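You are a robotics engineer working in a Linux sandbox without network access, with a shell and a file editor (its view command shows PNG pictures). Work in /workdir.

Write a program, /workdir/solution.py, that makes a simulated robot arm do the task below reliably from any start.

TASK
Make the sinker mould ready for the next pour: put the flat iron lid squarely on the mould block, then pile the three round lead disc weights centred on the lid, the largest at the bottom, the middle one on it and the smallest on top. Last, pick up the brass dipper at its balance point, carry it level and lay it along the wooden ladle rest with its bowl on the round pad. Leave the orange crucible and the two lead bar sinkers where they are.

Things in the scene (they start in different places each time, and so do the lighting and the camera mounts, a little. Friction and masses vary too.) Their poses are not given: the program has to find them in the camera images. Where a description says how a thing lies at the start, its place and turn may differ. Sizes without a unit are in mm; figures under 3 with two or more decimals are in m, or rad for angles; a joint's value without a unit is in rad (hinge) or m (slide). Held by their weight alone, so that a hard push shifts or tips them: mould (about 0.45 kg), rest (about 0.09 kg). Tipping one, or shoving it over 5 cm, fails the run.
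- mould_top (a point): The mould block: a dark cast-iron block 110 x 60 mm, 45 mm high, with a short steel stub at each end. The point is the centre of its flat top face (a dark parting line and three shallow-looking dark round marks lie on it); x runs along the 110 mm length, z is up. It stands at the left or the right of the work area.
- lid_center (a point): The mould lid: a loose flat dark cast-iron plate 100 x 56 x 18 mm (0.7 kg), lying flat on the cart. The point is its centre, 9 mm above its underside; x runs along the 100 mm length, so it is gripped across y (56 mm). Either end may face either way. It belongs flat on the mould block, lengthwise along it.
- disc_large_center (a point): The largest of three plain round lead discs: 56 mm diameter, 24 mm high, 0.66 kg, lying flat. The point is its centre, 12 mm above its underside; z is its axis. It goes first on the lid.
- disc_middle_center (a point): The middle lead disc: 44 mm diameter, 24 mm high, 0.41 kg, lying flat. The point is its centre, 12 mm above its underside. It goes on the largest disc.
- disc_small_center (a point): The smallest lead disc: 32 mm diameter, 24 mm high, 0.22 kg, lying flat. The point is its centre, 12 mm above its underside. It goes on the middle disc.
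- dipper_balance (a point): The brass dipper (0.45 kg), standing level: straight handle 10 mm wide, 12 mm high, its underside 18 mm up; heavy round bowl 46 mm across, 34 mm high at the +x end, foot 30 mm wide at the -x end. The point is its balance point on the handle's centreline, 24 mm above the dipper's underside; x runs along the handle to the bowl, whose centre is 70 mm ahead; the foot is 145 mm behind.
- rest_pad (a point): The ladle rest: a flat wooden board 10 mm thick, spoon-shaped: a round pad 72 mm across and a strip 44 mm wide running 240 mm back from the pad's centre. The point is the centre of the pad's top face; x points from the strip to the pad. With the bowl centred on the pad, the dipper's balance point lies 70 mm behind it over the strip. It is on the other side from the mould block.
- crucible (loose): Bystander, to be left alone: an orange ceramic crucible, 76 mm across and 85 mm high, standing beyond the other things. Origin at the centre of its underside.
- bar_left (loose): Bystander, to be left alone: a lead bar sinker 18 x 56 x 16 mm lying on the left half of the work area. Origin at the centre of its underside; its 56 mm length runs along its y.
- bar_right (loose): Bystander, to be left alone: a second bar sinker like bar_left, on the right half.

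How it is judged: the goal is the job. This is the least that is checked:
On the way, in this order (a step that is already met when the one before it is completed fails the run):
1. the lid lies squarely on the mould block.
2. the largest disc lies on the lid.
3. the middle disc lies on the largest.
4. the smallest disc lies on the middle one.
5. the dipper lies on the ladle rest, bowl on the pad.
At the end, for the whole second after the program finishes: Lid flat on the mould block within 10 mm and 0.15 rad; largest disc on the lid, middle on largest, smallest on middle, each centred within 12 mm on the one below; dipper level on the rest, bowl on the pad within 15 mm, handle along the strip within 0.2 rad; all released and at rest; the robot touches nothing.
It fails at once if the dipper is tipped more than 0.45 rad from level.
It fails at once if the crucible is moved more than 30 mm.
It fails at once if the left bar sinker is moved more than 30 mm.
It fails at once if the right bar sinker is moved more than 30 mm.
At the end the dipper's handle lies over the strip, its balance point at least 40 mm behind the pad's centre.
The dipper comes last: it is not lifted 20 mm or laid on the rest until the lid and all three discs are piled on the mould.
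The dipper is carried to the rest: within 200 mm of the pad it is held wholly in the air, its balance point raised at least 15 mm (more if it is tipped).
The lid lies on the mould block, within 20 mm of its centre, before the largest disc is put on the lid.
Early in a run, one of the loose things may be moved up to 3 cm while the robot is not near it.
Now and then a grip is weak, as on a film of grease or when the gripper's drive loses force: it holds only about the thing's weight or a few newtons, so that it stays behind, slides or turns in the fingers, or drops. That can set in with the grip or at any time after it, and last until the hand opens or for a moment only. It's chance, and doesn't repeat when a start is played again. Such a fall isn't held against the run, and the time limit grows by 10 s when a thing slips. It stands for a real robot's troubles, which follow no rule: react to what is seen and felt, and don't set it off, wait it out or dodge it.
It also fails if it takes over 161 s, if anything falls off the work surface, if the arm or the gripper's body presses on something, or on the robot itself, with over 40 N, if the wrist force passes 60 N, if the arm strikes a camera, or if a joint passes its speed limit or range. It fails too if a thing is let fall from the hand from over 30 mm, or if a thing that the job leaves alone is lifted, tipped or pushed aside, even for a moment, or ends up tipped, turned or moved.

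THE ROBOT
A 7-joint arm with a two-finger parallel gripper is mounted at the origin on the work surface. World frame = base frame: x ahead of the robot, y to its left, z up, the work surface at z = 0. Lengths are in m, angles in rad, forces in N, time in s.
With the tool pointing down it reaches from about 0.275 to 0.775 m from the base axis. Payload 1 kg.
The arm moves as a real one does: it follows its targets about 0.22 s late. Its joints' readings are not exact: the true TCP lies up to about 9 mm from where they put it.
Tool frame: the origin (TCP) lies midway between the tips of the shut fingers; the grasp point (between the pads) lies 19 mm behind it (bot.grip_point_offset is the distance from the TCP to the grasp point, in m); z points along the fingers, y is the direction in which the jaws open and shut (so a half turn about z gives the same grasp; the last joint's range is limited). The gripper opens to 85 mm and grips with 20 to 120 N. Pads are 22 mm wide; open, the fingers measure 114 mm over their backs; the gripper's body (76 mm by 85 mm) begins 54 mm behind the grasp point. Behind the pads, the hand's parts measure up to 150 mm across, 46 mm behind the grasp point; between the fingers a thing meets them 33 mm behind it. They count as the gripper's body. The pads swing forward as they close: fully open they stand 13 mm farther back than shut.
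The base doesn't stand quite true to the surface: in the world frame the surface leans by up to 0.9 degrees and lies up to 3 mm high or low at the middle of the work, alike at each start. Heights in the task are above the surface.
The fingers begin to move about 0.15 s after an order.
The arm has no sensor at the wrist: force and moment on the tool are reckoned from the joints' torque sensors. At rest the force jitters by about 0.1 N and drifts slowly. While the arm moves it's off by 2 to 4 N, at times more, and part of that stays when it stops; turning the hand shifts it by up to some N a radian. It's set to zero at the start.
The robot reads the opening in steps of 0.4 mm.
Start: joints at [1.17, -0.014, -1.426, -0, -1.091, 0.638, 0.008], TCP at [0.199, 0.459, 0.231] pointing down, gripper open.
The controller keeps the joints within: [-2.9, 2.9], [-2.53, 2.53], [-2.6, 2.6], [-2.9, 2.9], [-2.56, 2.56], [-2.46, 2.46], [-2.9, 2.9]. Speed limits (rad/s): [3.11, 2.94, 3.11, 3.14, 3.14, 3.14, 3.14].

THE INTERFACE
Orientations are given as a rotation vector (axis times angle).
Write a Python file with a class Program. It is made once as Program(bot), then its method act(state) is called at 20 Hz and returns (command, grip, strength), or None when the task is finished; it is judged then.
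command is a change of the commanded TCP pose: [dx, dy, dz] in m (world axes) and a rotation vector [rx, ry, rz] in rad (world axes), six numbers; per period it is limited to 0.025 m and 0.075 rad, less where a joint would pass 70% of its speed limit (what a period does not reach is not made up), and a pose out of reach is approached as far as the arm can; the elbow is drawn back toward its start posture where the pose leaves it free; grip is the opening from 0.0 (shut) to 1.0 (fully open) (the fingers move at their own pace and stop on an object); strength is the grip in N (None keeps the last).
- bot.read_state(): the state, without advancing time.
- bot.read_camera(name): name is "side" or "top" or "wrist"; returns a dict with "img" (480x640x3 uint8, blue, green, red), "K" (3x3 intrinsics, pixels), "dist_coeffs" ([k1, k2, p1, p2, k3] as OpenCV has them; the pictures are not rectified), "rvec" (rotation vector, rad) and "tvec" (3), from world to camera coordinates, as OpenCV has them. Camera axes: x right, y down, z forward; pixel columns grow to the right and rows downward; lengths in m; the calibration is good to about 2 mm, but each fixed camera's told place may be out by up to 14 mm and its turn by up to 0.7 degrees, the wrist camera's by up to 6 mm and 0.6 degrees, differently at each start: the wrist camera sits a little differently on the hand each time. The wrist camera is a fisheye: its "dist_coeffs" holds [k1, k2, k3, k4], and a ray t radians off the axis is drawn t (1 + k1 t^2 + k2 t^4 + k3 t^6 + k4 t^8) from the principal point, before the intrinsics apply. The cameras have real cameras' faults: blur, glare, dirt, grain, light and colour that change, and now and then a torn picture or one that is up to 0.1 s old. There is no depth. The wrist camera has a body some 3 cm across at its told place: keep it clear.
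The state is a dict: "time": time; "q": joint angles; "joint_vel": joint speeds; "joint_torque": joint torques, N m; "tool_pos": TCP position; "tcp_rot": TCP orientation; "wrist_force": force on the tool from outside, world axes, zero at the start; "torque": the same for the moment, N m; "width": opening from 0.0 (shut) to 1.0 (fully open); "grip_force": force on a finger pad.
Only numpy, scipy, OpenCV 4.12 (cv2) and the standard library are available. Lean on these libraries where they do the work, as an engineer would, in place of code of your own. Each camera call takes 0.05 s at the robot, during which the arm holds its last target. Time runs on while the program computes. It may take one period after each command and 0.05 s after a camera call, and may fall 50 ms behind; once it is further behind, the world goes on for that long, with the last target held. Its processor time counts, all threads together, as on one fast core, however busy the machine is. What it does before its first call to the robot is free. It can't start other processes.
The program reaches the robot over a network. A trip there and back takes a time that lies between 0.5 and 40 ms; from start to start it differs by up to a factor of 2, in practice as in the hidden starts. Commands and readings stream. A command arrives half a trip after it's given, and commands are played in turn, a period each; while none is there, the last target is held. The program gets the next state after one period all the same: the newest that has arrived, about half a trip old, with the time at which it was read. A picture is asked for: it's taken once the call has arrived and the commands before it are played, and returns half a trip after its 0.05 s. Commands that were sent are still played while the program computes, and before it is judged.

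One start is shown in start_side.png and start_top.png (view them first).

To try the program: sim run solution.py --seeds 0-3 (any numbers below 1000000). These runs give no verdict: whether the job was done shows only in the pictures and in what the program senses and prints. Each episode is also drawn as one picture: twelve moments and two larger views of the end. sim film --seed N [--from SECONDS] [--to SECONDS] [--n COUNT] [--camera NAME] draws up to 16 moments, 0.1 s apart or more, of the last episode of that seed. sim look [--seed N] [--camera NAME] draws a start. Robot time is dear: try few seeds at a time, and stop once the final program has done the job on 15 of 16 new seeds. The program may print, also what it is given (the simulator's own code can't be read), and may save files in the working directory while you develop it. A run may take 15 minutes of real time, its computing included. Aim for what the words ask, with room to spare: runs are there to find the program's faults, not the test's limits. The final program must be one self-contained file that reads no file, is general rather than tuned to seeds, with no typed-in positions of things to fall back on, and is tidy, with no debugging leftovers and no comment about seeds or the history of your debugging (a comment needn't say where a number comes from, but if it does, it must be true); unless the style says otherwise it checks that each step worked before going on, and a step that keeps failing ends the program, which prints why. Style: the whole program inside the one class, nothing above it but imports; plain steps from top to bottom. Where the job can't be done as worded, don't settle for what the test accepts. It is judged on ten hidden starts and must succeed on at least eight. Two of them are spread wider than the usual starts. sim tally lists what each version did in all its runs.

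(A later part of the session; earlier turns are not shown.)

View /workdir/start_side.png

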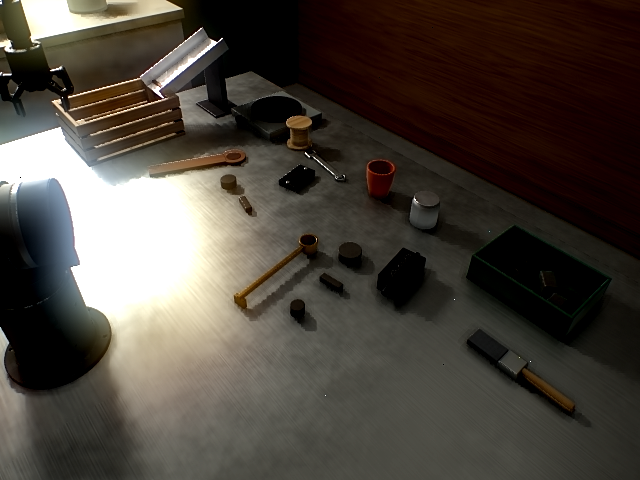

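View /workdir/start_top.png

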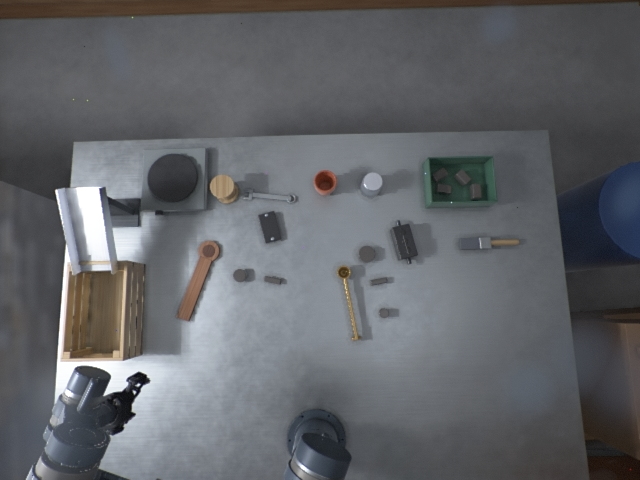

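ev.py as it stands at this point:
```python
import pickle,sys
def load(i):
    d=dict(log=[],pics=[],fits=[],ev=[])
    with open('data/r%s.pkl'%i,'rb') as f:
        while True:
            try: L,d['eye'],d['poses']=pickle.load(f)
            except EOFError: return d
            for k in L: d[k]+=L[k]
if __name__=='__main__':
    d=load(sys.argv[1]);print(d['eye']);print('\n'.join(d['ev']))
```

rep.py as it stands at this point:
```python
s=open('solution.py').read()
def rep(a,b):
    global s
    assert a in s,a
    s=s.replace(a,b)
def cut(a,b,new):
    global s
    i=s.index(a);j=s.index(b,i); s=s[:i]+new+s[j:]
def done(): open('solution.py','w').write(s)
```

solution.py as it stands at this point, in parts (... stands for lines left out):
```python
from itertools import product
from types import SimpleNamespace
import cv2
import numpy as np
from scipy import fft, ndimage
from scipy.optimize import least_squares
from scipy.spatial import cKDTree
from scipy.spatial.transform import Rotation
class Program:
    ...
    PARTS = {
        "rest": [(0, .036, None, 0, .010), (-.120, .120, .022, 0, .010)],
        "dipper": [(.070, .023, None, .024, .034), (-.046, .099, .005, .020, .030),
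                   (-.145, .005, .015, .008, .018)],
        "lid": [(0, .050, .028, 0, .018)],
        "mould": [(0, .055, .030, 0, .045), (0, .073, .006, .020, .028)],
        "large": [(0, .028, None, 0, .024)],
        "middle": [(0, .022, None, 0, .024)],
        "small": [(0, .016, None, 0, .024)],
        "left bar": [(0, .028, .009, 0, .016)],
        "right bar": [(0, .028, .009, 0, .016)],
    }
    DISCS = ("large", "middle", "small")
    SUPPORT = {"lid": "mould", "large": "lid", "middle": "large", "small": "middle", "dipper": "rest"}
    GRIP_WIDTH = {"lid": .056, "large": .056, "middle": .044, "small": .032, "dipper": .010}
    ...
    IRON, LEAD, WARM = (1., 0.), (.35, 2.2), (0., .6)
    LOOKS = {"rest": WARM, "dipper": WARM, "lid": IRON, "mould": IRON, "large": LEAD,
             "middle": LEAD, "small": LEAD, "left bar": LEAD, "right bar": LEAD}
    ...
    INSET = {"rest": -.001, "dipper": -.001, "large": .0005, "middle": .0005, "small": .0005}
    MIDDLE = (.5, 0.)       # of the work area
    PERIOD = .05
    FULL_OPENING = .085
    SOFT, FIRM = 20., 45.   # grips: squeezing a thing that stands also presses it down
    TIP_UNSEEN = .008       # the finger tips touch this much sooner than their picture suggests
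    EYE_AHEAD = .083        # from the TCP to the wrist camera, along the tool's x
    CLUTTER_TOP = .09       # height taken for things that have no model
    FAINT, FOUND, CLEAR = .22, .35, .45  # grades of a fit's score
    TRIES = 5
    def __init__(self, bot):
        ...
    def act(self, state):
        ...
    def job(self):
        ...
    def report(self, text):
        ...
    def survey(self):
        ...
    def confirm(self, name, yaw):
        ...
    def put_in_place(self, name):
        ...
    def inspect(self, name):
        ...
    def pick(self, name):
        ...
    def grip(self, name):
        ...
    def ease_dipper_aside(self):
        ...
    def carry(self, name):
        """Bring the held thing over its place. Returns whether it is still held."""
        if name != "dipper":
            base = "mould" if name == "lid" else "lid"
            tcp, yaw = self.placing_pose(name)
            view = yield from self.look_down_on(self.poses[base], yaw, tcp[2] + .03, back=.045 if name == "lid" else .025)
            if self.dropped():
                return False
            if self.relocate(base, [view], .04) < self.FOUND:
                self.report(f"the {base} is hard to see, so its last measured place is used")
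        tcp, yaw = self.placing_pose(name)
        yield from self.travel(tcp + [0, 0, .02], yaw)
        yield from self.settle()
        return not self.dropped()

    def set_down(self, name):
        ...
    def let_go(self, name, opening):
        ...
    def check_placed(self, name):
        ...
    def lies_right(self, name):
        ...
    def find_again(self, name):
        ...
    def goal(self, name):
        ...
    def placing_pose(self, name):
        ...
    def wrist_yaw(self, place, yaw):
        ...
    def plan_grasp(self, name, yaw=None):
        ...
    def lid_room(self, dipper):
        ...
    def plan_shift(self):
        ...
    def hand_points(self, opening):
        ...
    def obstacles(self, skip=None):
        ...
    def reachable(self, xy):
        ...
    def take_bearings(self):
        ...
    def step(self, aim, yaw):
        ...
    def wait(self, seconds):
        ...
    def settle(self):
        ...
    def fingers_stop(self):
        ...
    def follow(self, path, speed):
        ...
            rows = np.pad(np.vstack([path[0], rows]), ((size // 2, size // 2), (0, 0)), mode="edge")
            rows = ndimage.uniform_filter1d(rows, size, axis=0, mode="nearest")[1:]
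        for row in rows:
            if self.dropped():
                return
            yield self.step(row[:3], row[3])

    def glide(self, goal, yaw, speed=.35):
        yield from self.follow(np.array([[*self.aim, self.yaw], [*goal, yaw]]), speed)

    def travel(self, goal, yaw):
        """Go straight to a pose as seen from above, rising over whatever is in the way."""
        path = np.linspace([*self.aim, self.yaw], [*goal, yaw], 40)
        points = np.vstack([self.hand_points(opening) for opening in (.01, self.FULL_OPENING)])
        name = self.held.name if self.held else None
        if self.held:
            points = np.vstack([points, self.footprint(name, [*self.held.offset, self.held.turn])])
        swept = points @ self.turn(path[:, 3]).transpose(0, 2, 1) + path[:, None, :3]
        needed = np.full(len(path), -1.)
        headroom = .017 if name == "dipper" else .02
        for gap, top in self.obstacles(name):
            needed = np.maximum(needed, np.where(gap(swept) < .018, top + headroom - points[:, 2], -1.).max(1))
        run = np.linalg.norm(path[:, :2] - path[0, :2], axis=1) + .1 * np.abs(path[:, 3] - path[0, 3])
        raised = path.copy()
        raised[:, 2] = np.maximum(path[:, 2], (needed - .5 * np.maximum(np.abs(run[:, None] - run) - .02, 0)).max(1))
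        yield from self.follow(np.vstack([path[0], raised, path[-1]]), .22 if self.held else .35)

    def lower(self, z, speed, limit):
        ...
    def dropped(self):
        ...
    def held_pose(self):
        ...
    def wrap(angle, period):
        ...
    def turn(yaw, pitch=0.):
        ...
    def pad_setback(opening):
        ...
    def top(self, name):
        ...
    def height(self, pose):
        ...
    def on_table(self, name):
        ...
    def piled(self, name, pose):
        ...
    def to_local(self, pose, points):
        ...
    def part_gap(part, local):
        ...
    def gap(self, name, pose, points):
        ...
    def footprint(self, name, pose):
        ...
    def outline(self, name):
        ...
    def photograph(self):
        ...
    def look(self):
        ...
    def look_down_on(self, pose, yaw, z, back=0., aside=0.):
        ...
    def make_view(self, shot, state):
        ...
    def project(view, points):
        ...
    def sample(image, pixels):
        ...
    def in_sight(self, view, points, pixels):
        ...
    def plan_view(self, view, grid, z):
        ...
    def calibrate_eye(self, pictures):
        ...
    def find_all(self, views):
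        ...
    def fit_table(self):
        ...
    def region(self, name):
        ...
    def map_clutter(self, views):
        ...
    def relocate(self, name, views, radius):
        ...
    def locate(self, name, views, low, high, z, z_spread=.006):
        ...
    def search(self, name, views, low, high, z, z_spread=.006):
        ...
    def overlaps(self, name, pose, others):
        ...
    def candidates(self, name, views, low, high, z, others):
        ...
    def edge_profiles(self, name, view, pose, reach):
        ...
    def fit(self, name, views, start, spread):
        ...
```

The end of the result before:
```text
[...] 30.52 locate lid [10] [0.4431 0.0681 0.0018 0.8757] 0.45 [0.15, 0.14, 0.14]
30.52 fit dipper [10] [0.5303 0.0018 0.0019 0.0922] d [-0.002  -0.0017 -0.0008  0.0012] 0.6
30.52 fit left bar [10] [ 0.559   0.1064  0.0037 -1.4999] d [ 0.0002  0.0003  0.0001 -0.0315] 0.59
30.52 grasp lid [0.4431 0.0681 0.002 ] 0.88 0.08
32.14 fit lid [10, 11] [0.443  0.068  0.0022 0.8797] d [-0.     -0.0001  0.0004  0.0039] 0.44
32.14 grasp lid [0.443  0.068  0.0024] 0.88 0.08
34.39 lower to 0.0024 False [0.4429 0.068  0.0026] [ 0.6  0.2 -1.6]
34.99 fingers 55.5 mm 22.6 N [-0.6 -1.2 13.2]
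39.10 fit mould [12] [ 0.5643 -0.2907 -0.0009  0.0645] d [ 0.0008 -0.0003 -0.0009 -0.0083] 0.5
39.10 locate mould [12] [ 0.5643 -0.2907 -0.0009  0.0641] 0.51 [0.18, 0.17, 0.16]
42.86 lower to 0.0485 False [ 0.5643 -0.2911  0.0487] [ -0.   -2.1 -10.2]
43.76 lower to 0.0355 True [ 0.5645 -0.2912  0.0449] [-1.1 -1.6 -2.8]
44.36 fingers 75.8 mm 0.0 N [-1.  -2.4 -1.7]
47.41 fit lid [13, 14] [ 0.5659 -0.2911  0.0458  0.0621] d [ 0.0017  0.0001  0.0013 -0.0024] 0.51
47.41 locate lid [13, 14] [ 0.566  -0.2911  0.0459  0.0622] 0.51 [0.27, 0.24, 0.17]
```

```bash
cd /workdir; python3 ev.py 3 | tail -42|cut -c1-170; cat > tr.py <<'E'
from ev import *
import numpy as np
np.set_printoptions(precision=4,suppress=True,linewidth=170)
d=load(sys.argv[1]);a0,b0=map(float,sys.argv[2:4]);k=int(sys.argv[4]) if len(sys.argv)>4 else 2
for st,a,y,o,h in d['log'][::k]:
  if a0<st['time']<b0: print('%.2f'%st['time'],a,st['tool_pos'],st['wrist_force'].round(1),st['torque'].round(2),'%.1f %.1f'%(st['width']*85,st['grip_force']))
E
python3 tr.py 3 124.5 129 3; python3 ev.py 14 | grep -E "PLACED|lower|fingers|grasp"
```

```text
99.02 fit small [30, 31] [ 0.6559  0.2336  0.0076 -0.0001] d [0.     0.0002 0.0035 0.    ] 0.51
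99.02 grasp small [0.6559 0.2336 0.012 ] 0.0 0.056
101.72 lower to 0.0120 False [0.6558 0.2335 0.0122] [-0.4 -1.8 -1.7]
102.32 fingers 30.9 mm 20.4 N [-0.6 -2.2  5.5]
107.22 fit lid [32] [ 0.5648 -0.2915  0.0455  0.065 ] d [-0.     -0.0001 -0.0001 -0.0008] 0.48
107.22 locate lid [32] [ 0.5349 -0.3341  0.0456 -1.2777] 0.17 [0.14]
110.72 lower to 0.1213 False [ 0.5649 -0.292   0.1217] [ 0.2 -4.  -3.2]
111.77 lower to 0.1083 True [ 0.5653 -0.2922  0.1175] [-1.7 -1.7  6.8]
112.37 fingers 52.1 mm 0.0 N [ 0.  -2.6 -2.6]
115.47 fit small [33, 34] [ 0.564  -0.2917  0.1119  0.0647] d [-0.0009  0.0006  0.      0.    ] 0.52
115.47 locate small [33, 34] [ 0.5649 -0.295   0.1119  0.0008] 0.56 [0.53, 0.53, 0.49]
115.47 PLACED small True [-0.0008 -0.0002  0.     -0.0003]
118.42 fit rest [35] [ 0.4877  0.3052  0.0059 -0.2791] d [0.001  0.0005 0.0003 0.0046] 0.78
119.62 fit rest [35, 36] [ 0.4878  0.3052  0.0073 -0.2793] d [ 0.0001  0.      0.0014 -0.0003] 0.83
119.62 grasp dipper [0.5315 0.004  0.0133] 0.1 0.034
121.88 fit dipper [37] [0.5332 0.0033 0.0012 0.0913] d [ 0.0017 -0.0007  0.0002 -0.0045] 0.54
121.88 locate dipper [37] [0.5333 0.0033 0.0012 0.091 ] 0.55 [0.17, 0.05]
121.88 fit left bar [37] [ 0.5585  0.1061  0.0037 -1.4833] d [-0.0005 -0.0002  0.      0.0167] 0.55
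121.88 grasp dipper [0.5332 0.0033 0.0135] 0.09 0.034
123.47 fit dipper [37, 38] [0.5325 0.0033 0.0023 0.0897] d [-0.0007 -0.0001  0.0011 -0.0016] 0.59
123.47 grasp dipper [0.5325 0.0033 0.0146] 0.09 0.034
126.67 lower to 0.0146 False [0.5325 0.003  0.0148] [ 1.1 -4.2 -0.4]
127.28 fingers 9.4 mm 23.9 N [-0.2 -5.3  5.6]
132.73 locate dipper [39, 40] [0.5291 0.0028 0.0025 0.087 ] 0.64 [0.51, 0.49, 0.34]
132.73 locate dipper [39, 40] [ 0.4273  0.2913  0.0176 -0.2603] 0.22 [0.19, 0.13, 0.12]
132.73 PLACED dipper False [ 0.1086 -0.3217 -0.0148  0.3664]
132.73 grasp dipper [0.5291 0.0028 0.0148] 0.09 0.034
134.49 fit dipper [41] [0.5305 0.0034 0.0019 0.0884] d [ 0.0014  0.0006 -0.0005  0.0014] 0.55
134.49 locate dipper [41] [0.5305 0.0034 0.0019 0.0883] 0.55 [0.16]
134.49 fit left bar [41] [ 0.558   0.1067  0.0037 -1.479 ] d [-0.0005  0.0006 -0.      0.0042] 0.55
134.49 locate left bar [41] [ 0.5581  0.1068  0.0037 -1.4778] 0.53 [0.15, 0.04]
134.49 grasp dipper [0.5305 0.0034 0.0142] 0.09 0.034
136.16 fit dipper [41, 42] [0.5302 0.0031 0.0022 0.086 ] d [-0.0003 -0.0003  0.0003 -0.0024] 0.57
136.16 grasp dipper [0.5302 0.0031 0.0145] 0.09 0.034
139.36 lower to 0.0145 False [0.53   0.0031 0.0147] [-0.8 -2.3 -0.8]
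139.96 fingers 9.4 mm 23.5 N [-1.8 -2.4  4.5]
145.66 lower to 0.0337 False [0.4206 0.3241 0.034 ] [-0.7 -2.7 -6.3]
146.91 lower to 0.0207 True [0.4205 0.3244 0.0279] [-2.3 -3.8  4. ]
147.51 fingers 30.2 mm 0.0 N [-2.2 -1.8 -0.5]
150.66 fit dipper [43, 44] [ 0.42    0.3237  0.0189 -0.2942] d [-0.0003 -0.0008  0.0016 -0.0148] 0.46
150.66 locate dipper [43, 44] [ 0.4201  0.3237  0.0188 -0.2955] 0.46 [0.13, 0.09]
150.66 PLACED dipper True [-0.0005 -0.0009  0.0016 -0.0148]
124.62 [0.5325 0.0033 0.0369] [0.5328 0.0033 0.0401] [ 0.5 -3.1 -1.2] [-0.21  0.01 -0.12] 34.0 0.0
124.78 [0.5325 0.0033 0.0349] [0.5329 0.0033 0.0387] [ 1.  -2.6 -1.3] [-0.17  0.02 -0.09] 34.0 0.0
124.92 [0.5325 0.0033 0.033 ] [0.5326 0.0033 0.0365] [ 0.5 -1.5 -1.2] [-0.11  0.01 -0.06] 34.0 0.0
125.08 [0.5325 0.0033 0.031 ] [0.5326 0.0033 0.0345] [ 1.  -1.7 -0.9] [-0.1  -0.03 -0.08] 34.0 0.0
125.22 [0.5325 0.0033 0.0291] [0.5326 0.0033 0.0325] [ 0.1 -1.3 -0.9] [-0.09  0.03 -0.07] 34.0 0.0
125.38 [0.5325 0.0033 0.0271] [0.5326 0.0033 0.0306] [ 0.1 -1.9 -1.2] [-0.15  0.07 -0.05] 34.0 0.0
125.53 [0.5325 0.0033 0.0252] [0.5326 0.0033 0.0286] [ 0.5 -1.8 -1.8] [-0.1   0.04 -0.08] 34.0 0.0
125.67 [0.5325 0.0033 0.0232] [0.5326 0.0033 0.0267] [-0.3 -2.  -1.9] [-0.12  0.06 -0.08] 34.0 0.0
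125.83 [0.5325 0.0033 0.0213] [0.5326 0.0033 0.0248] [ 0.1 -1.7 -2. ] [-0.11  0.07 -0.05] 34.0 0.0
125.97 [0.5325 0.0033 0.0193] [0.5325 0.0033 0.0228] [ 0.2 -2.  -1.4] [-0.13  0.03 -0.06] 34.0 0.0
126.12 [0.5325 0.0033 0.0174] [0.5325 0.0033 0.0208] [-0.2 -2.  -1.4] [-0.12  0.07 -0.08] 34.0 0.0
126.28 [0.5325 0.0033 0.0154] [0.5326 0.003  0.0189] [-0.1 -2.5 -1.4] [-0.17  0.04 -0.1 ] 34.0 0.0
126.42 [0.5325 0.0033 0.0146] [0.5326 0.003  0.0169] [ 0.7 -3.7 -0.5] [-0.23 -0.01 -0.16] 34.0 0.0
126.58 [0.5325 0.0033 0.0146] [0.5325 0.003  0.0153] [ 1.2 -4.  -0.7] [-0.27 -0.04 -0.18] 34.0 0.0
126.72 [0.5325 0.0033 0.0146] [0.5325 0.0031 0.0147] [ 1.2 -4.4 -0.4] [-0.28 -0.07 -0.15] 34.0 0.0
126.88 [0.5325 0.0033 0.0146] [0.5326 0.0031 0.0146] [ 1.1 -4.1 -0.4] [-0.26 -0.04 -0.16] 30.6 0.0
127.03 [0.5325 0.0033 0.0146] [0.5327 0.0031 0.0147] [-1.4 -4.2  2.9] [-0.41  0.23 -0.1 ] 9.4 23.4
127.17 [0.5325 0.0033 0.0146] [0.5328 0.003  0.0147] [-0.4 -5.2  5.4] [-0.43  0.16 -0.11] 9.4 23.9
127.33 [0.5325 0.0033 0.0152] [0.5328 0.003  0.0147] [-0.2 -5.1  5.4] [-0.42  0.18 -0.11] 9.4 23.9
127.47 [0.5325 0.0033 0.0174] [0.5327 0.0031 0.0147] [-0.4 -5.1  5.6] [-0.43  0.18 -0.11] 9.4 23.9
127.62 [0.5325 0.0033 0.0186] [0.5327 0.003  0.0147] [-0.4 -5.2  5.5] [-0.41  0.15 -0.11] 9.4 23.9
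127.78 [0.5325 0.0033 0.0201] [0.5328 0.003  0.0147] [ 0.7 -4.3 10.2] [-0.3   0.02 -0.14] 8.7 48.8
127.92 [0.5325 0.0033 0.0261] [0.5328 0.0031 0.0147] [ 0.5 -4.5 10. ] [-0.32  0.01 -0.11] 8.7 48.7
128.07 [0.5325 0.0033 0.0336] [0.5308 0.003  0.0151] [ 1.3 -3.8 -5. ] [-0.25 -0.12 -0.14] 8.7 46.7
128.22 [0.5325 0.0033 0.041 ] [0.5289 0.003  0.0217] [ 1.1 -2.8 -4.3] [-0.21  0.01 -0.12] 8.7 39.1
128.38 [0.5325 0.0033 0.0452] [0.5323 0.0031 0.0334] [-0.  -2.1 -2.5] [-0.1   0.11 -0.08] 4.5 0.0
128.53 [0.5325 0.0033 0.0452] [0.5336 0.0031 0.0415] [ 0.4 -1.  -1.8] [-0.07  0.02 -0.05] 0.0 0.0
128.68 [0.5325 0.0033 0.0452] [0.533  0.003  0.0442] [-0.4 -1.2 -2.4] [-0.07  0.12 -0.06] 0.0 0.0
128.82 [0.5325 0.0033 0.0485] [0.5324 0.0031 0.0445] [-0.  -1.4 -2.8] [-0.07  0.11 -0.06] 0.0 0.0
128.97 [0.5325 0.0033 0.071 ] [0.5321 0.0031 0.0455] [ 0.3 -1.3 -3.2] [-0.09  0.1  -0.06] 3.4 0.0
9.44 grasp lid [0.5198 0.082  0.0039] -0.33 0.066
13.69 grasp lid [0.5077 0.0853 0.004 ] -0.33 0.072
15.28 grasp lid [0.5076 0.0856 0.0047] -0.32 0.072
17.68 lower to 0.0047 False [0.5075 0.0854 0.005 ] [-0.   1.2  0.6]
18.13 fingers 55.5 mm 20.6 N [-2.2  0.9 20.3]
26.77 lower to 0.0497 False [ 0.508 -0.443  0.05 ] [ 0.4  0.5 -7.7]
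27.77 lower to 0.0367 True [ 0.5081 -0.4432  0.0455] [-0.2  1.5 -2.9]
28.37 fingers 75.8 mm 0.0 N [ 0.2  0.3 -0.5]
31.57 PLACED lid True [ 0.0002 -0.0006 -0.0005 -0.0014]
31.57 grasp large [ 0.5683 -0.0495  0.0057] -1.12 0.08
34.11 grasp large [ 0.5682 -0.0492  0.0063] -1.0 0.08
35.59 grasp large [ 0.5682 -0.0494  0.0064] -1.0 0.08
38.19 lower to 0.0064 False [ 0.5682 -0.0497  0.0066] [ 1.4  2.1 -1. ]
38.79 fingers 55.1 mm 20.3 N [-0.4  2.7 16.2]
46.77 lower to 0.0690 False [ 0.5193 -0.4393  0.0692] [-0.   1.1 -8.2]
47.52 lower to 0.0560 True [ 0.5195 -0.4394  0.0664] [ 0.1  1.3 -4.5]
48.12 fingers 75.8 mm 0.0 N [ 0.6  0.3 -0.5]
51.27 PLACED large True [-0.0013 -0.0017  0.0001  0.9997]
51.27 grasp middle [0.6431 0.1688 0.0087] 0.5 0.068
54.06 grasp middle [0.6416 0.169  0.0087] -0.0 0.068
55.69 grasp middle [0.6414 0.169  0.0117] 0.0 0.068
58.29 lower to 0.0117 False [0.6413 0.1693 0.012 ] [-0.3  1.4  0.2]
58.89 fingers 43.0 mm 20.5 N [-0.8 -0.1 11.2]
67.83 lower to 0.0951 False [ 0.5183 -0.4396  0.0954] [-0.4  0.5 -4.4]
68.53 lower to 0.0821 True [ 0.5184 -0.4397  0.0927] [-1.   1.1 -0.2]
69.12 fingers 64.1 mm 0.0 N [-0.2  0.2  0.2]
72.28 PLACED middle True [ 0.0006  0.      0.     -0.    ]
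72.28 grasp small [ 0.6198 -0.1662  0.0095] 0.0 0.056
74.32 grasp small [ 0.6201 -0.1654  0.0095] 0.0 0.056
75.95 grasp small [ 0.62   -0.1656  0.0088] 0.0 0.056
78.70 lower to 0.0088 False [ 0.62   -0.1651  0.009 ] [-1.3  1.2 -1.8]
79.30 fingers 30.9 mm 20.5 N [-1.8 -0.3  5.1]
86.83 lower to 0.1205 False [ 0.5181 -0.4397  0.1208] [-0.5 -0.1 -3.2]
87.72 lower to 0.1075 True [ 0.5182 -0.4399  0.1172] [-0.7  1.8  1.6]
88.33 fingers 52.1 mm 0.0 N [-0.1  0.9 -1.4]
91.54 PLACED small True [ 0.0005 -0.0004  0.     -0.0001]
96.25 grasp dipper [0.5412 0.0185 0.0145] 0.21 0.034
98.22 grasp dipper [0.5426 0.0172 0.0143] 0.21 0.034
99.86 grasp dipper [0.5412 0.0171 0.0163] 0.21 0.034
103.06 lower to 0.0163 False [0.5412 0.0169 0.0166] [-0.4  0.9 -0.5]
103.66 fingers 9.4 mm 24.2 N [-1.3  0.6  5.2]
108.91 lower to 0.0334 False [0.568  0.2582 0.0336] [ 0.   1.  -5.3]
109.86 lower to 0.0204 True [0.5681 0.2583 0.0293] [-1.4 -0.2  1.1]
110.46 fingers 30.2 mm 0.0 N [-0.1  1.5 -1.5]
113.58 PLACED dipper True [ 0.0001 -0.0012  0.0022 -0.0072]
```

```bash
cd /workdir; python3 - <<'E'
from rep import *
rep(".22 if self.held else .35",".27 if self.held else .42")
rep("def glide(self, goal, yaw, speed=.35)","def glide(self, goal, yaw, speed=.42)")
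rep('''        tcp, yaw = self.placing_pose(name)
        yield from self.glide([*tcp[:2], self.aim[2]], yaw)
''','''        tcp, _ = self.placing_pose(name)
''')
done()
E
cat > go.sh <<'E'
#!/bin/bash
cat solution.py dbg_tail.py > dbg.py
for i in "$@"; do ( sim run dbg.py --seeds $i > data/out_$i.txt; t=$(grep TAG data/out_$i.txt | awk '{print $2}'); [ -n "$t" ] && mv data/run_$t.pkl data/r$i.pkl ) & done; wait
for i in "$@"; do grep -v -E "TAG|printed|1 run" data/out_$i.txt; done
E
cat > summ.py <<'E'
from ev import *
import numpy as np,re
for i in sys.argv[1:]:
    d=load(i); print('==',i,d['eye'].round(4))
    low=[e for e in d['ev'] if ' fit ' in e and float(e.split()[-1])<.43]
    print('\n'.join(e[:130] for e in d['ev'] if 'PLACED' in e or e in low or ('locate' in e and float(e.split()[0])<12 and float(re.search(r'\] (0\.\d+) \[',e)[1])<.45)))
E
time ./go.sh 2 6 9 15; python3 summ.py 2 6 9 15
```

```text
seed 2: ran (110.67 s, 2.81 s of it while the program computed)
  peaks (forces smoothed over 0.04 s; joint_speed as a share of its limit): {'wrist_N': 28.16, 'joint_speed': 0.54}
    109.3 s: done
seed 2 drawn, picture: /workdir/pics/film_18_2.png
seed 6: ran (113.55 s, 3.95 s of it while the program computed)
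  peaks (forces smoothed over 0.04 s; joint_speed as a share of its limit): {'wrist_N': 25.51, 'joint_speed': 0.38}
    112.2 s: done
seed 6 drawn, picture: /workdir/pics/film_20_6.png
seed 9: ran (133.49 s, 2.23 s of it while the program computed)
  peaks (forces smoothed over 0.04 s; joint_speed as a share of its limit): {'wrist_N': 28.39, 'joint_speed': 0.39}
    56.6 s: the middle slipped from the fingers
    110.3 s: the dipper slipped from the fingers
    132.1 s: done
seed 9 drawn, picture: /workdir/pics/film_19_9.png
seed 15: ran (137.66 s, 3.73 s of it while the program computed)
  peaks (forces smoothed over 0.04 s; joint_speed as a share of its limit): {'wrist_N': 28.06, 'joint_speed': 0.56}
    22.3 s: the lid slipped from the fingers
    30.0 s: the dipper is in the way of the lid
    136.3 s: done
seed 15 drawn, picture: /workdir/pics/film_21_15.png
== 2 [ 0.0064 -0.0019 -0.0047]
9.21 locate middle [0, 1, 2, 3, 4] [ 0.5639  0.2397 -0.0015 -0.0002] 0.39 [0.29, 0.26, 0.22]
9.21 locate middle [0, 1, 2, 3, 4] [ 0.5639  0.2398 -0.0017 -0.0002] 0.39 [0.28, 0.21, 0.16]
9.21 locate middle [0, 1, 2, 3, 4] [ 0.5639  0.2397 -0.0015 -0.0002] 0.39 [0.29, 0.16, 0.13]
31.40 PLACED lid True [ 0.0012 -0.0006  0.0031 -0.0135]
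34.03 fit right bar [11] [ 0.6634 -0.2201  0.0042  1.3455] d [ 0.0027  0.0012 -0.0002  0.0311] 0.32
50.73 fit large [14, 15] [ 0.4321  0.3508  0.0695 -0.3964] d [-0.0006 -0.0003  0.0001  0.0002] 0.42
50.73 PLACED large True [-0.0003  0.0002  0.0001  0.0003]
52.66 fit mould [16] [ 0.432   0.3543  0.0017 -0.394 ] d [ 0.0012  0.0034  0.0001 -0.001 ] 0.3
61.14 fit lid [18] [ 0.4322  0.3504  0.0521 -0.3992] d [-0.0002 -0.0001  0.0006 -0.0025] 0.41
68.81 fit middle [19, 20] [ 0.4315  0.3517  0.0935 -0.3992] d [-0.0008  0.0009  0.      0.0001] 0.4
68.81 PLACED middle True [-0.0007  0.0013  0.     -0.    ]
88.38 PLACED small True [0.0002 0.0011 0.     0.0001]
109.31 PLACED dipper True [-0.0011 -0.0007  0.0006 -0.0049]
== 6 [ 0.0019 -0.0028  0.    ]
9.25 locate small [0, 1, 2, 3, 4] [ 0.4508 -0.1921 -0.0009 -0.0001] 0.44 [0.39, 0.34, 0.33]
9.25 locate small [0, 1, 2, 3, 4] [ 0.4508 -0.1921 -0.0009 -0.0001] 0.44 [0.24, 0.21, 0.19]
32.18 PLACED lid True [ 0.0008  0.0001  0.0026 -0.0175]
50.35 PLACED large True [-0.0016  0.001   0.0001  0.0006]
53.02 fit right bar [16] [ 0.5446 -0.1611  0.0008  1.4748] d [-0.0003  0.0023 -0.0002  0.002 ] 0.26
62.81 fit lid [18] [ 0.4266  0.3852  0.0525 -0.1365] d [0.0001 0.0003 0.0006 0.0023] 0.41
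70.38 PLACED middle True [-0.0011  0.0008  0.0001  0.0004]
90.47 fit small [24, 25] [ 0.4262  0.3862  0.1182 -0.1343] d [-0.0002  0.001   0.0001  0.0001] 0.41
90.47 PLACED small True [-0.0002  0.0012  0.0001  0.0003]
112.24 fit dipper [30, 31] [ 0.5559 -0.3651  0.0082 -0.1538] d [-0.0003 -0.0021 -0.001  -0.0143] 0.4
112.24 PLACED dipper True [-0.0002 -0.0021 -0.001  -0.0143]
== 9 [ 0.0019 -0.0036 -0.0026]
29.31 PLACED lid True [ 0.0004 -0.0003  0.0023 -0.0063]
47.58 PLACED large True [-0.0005 -0.0012  0.0001  0.0001]
60.39 PLACED middle False [ 0.2235  0.473  -0.0812 -0.2681]
78.68 PLACED middle True [-0.0003 -0.0006  0.0001 -0.0003]
96.48 PLACED small True [ 0.001   0.0002  0.0001 -0.7497]
114.17 PLACED dipper False [-0.0134 -0.5072 -0.0194 -0.5362]
132.12 fit dipper [38, 39] [0.4693 0.4236 0.0225 0.3343] d [ 0.0016 -0.0014  0.0015  0.0084] 0.37
132.12 PLACED dipper True [ 0.0017 -0.0012  0.0015  0.0084]
== 15 [ 0.0013  0.0043 -0.0009]
9.26 locate left bar [0, 1, 2, 3, 4] [ 0.5644  0.1799  0.0004 -1.641 ] 0.38 [0.32, 0.31, 0.3]
9.26 locate left bar [0, 1, 2, 3, 4] [ 0.5645  0.1799 -0.0001 -1.6361] 0.39 [0.24, 0.22, 0.15]
14.41 fit left bar [5] [ 0.5654  0.1802  0.0033 -1.6432] d [ 0.0009  0.0003  0.0003 -0.0072] 0.3
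26.48 PLACED lid False [ 0.0162 -0.2775 -0.0456 -0.2257]
58.44 PLACED lid True [ 0.0001 -0.      0.0027  0.0073]
60.58 fit small [20] [ 0.4771 -0.0659  0.0008  0.0001] d [ 0.0008  0.0028 -0.0003 -0.    ] 0.36
77.30 PLACED large True [0.0012 0.0016 0.0001 1.0004]
94.73 PLACED middle True [ 0.0031  0.0015 -0.     -0.0001]
97.16 fit dipper [30] [ 0.645  -0.0119  0.0016 -0.1289] d [ 0.0031  0.0017 -0.0002  0.0024] 0.32
114.03 PLACED small True [ 0.0022  0.0006  0.0001 -0.2494]
136.26 PLACED dipper True [-0.0008 -0.0016 -0.0001  0.0049]

real	2m44.013s
user	0m0.120s
sys	0m0.052s
```

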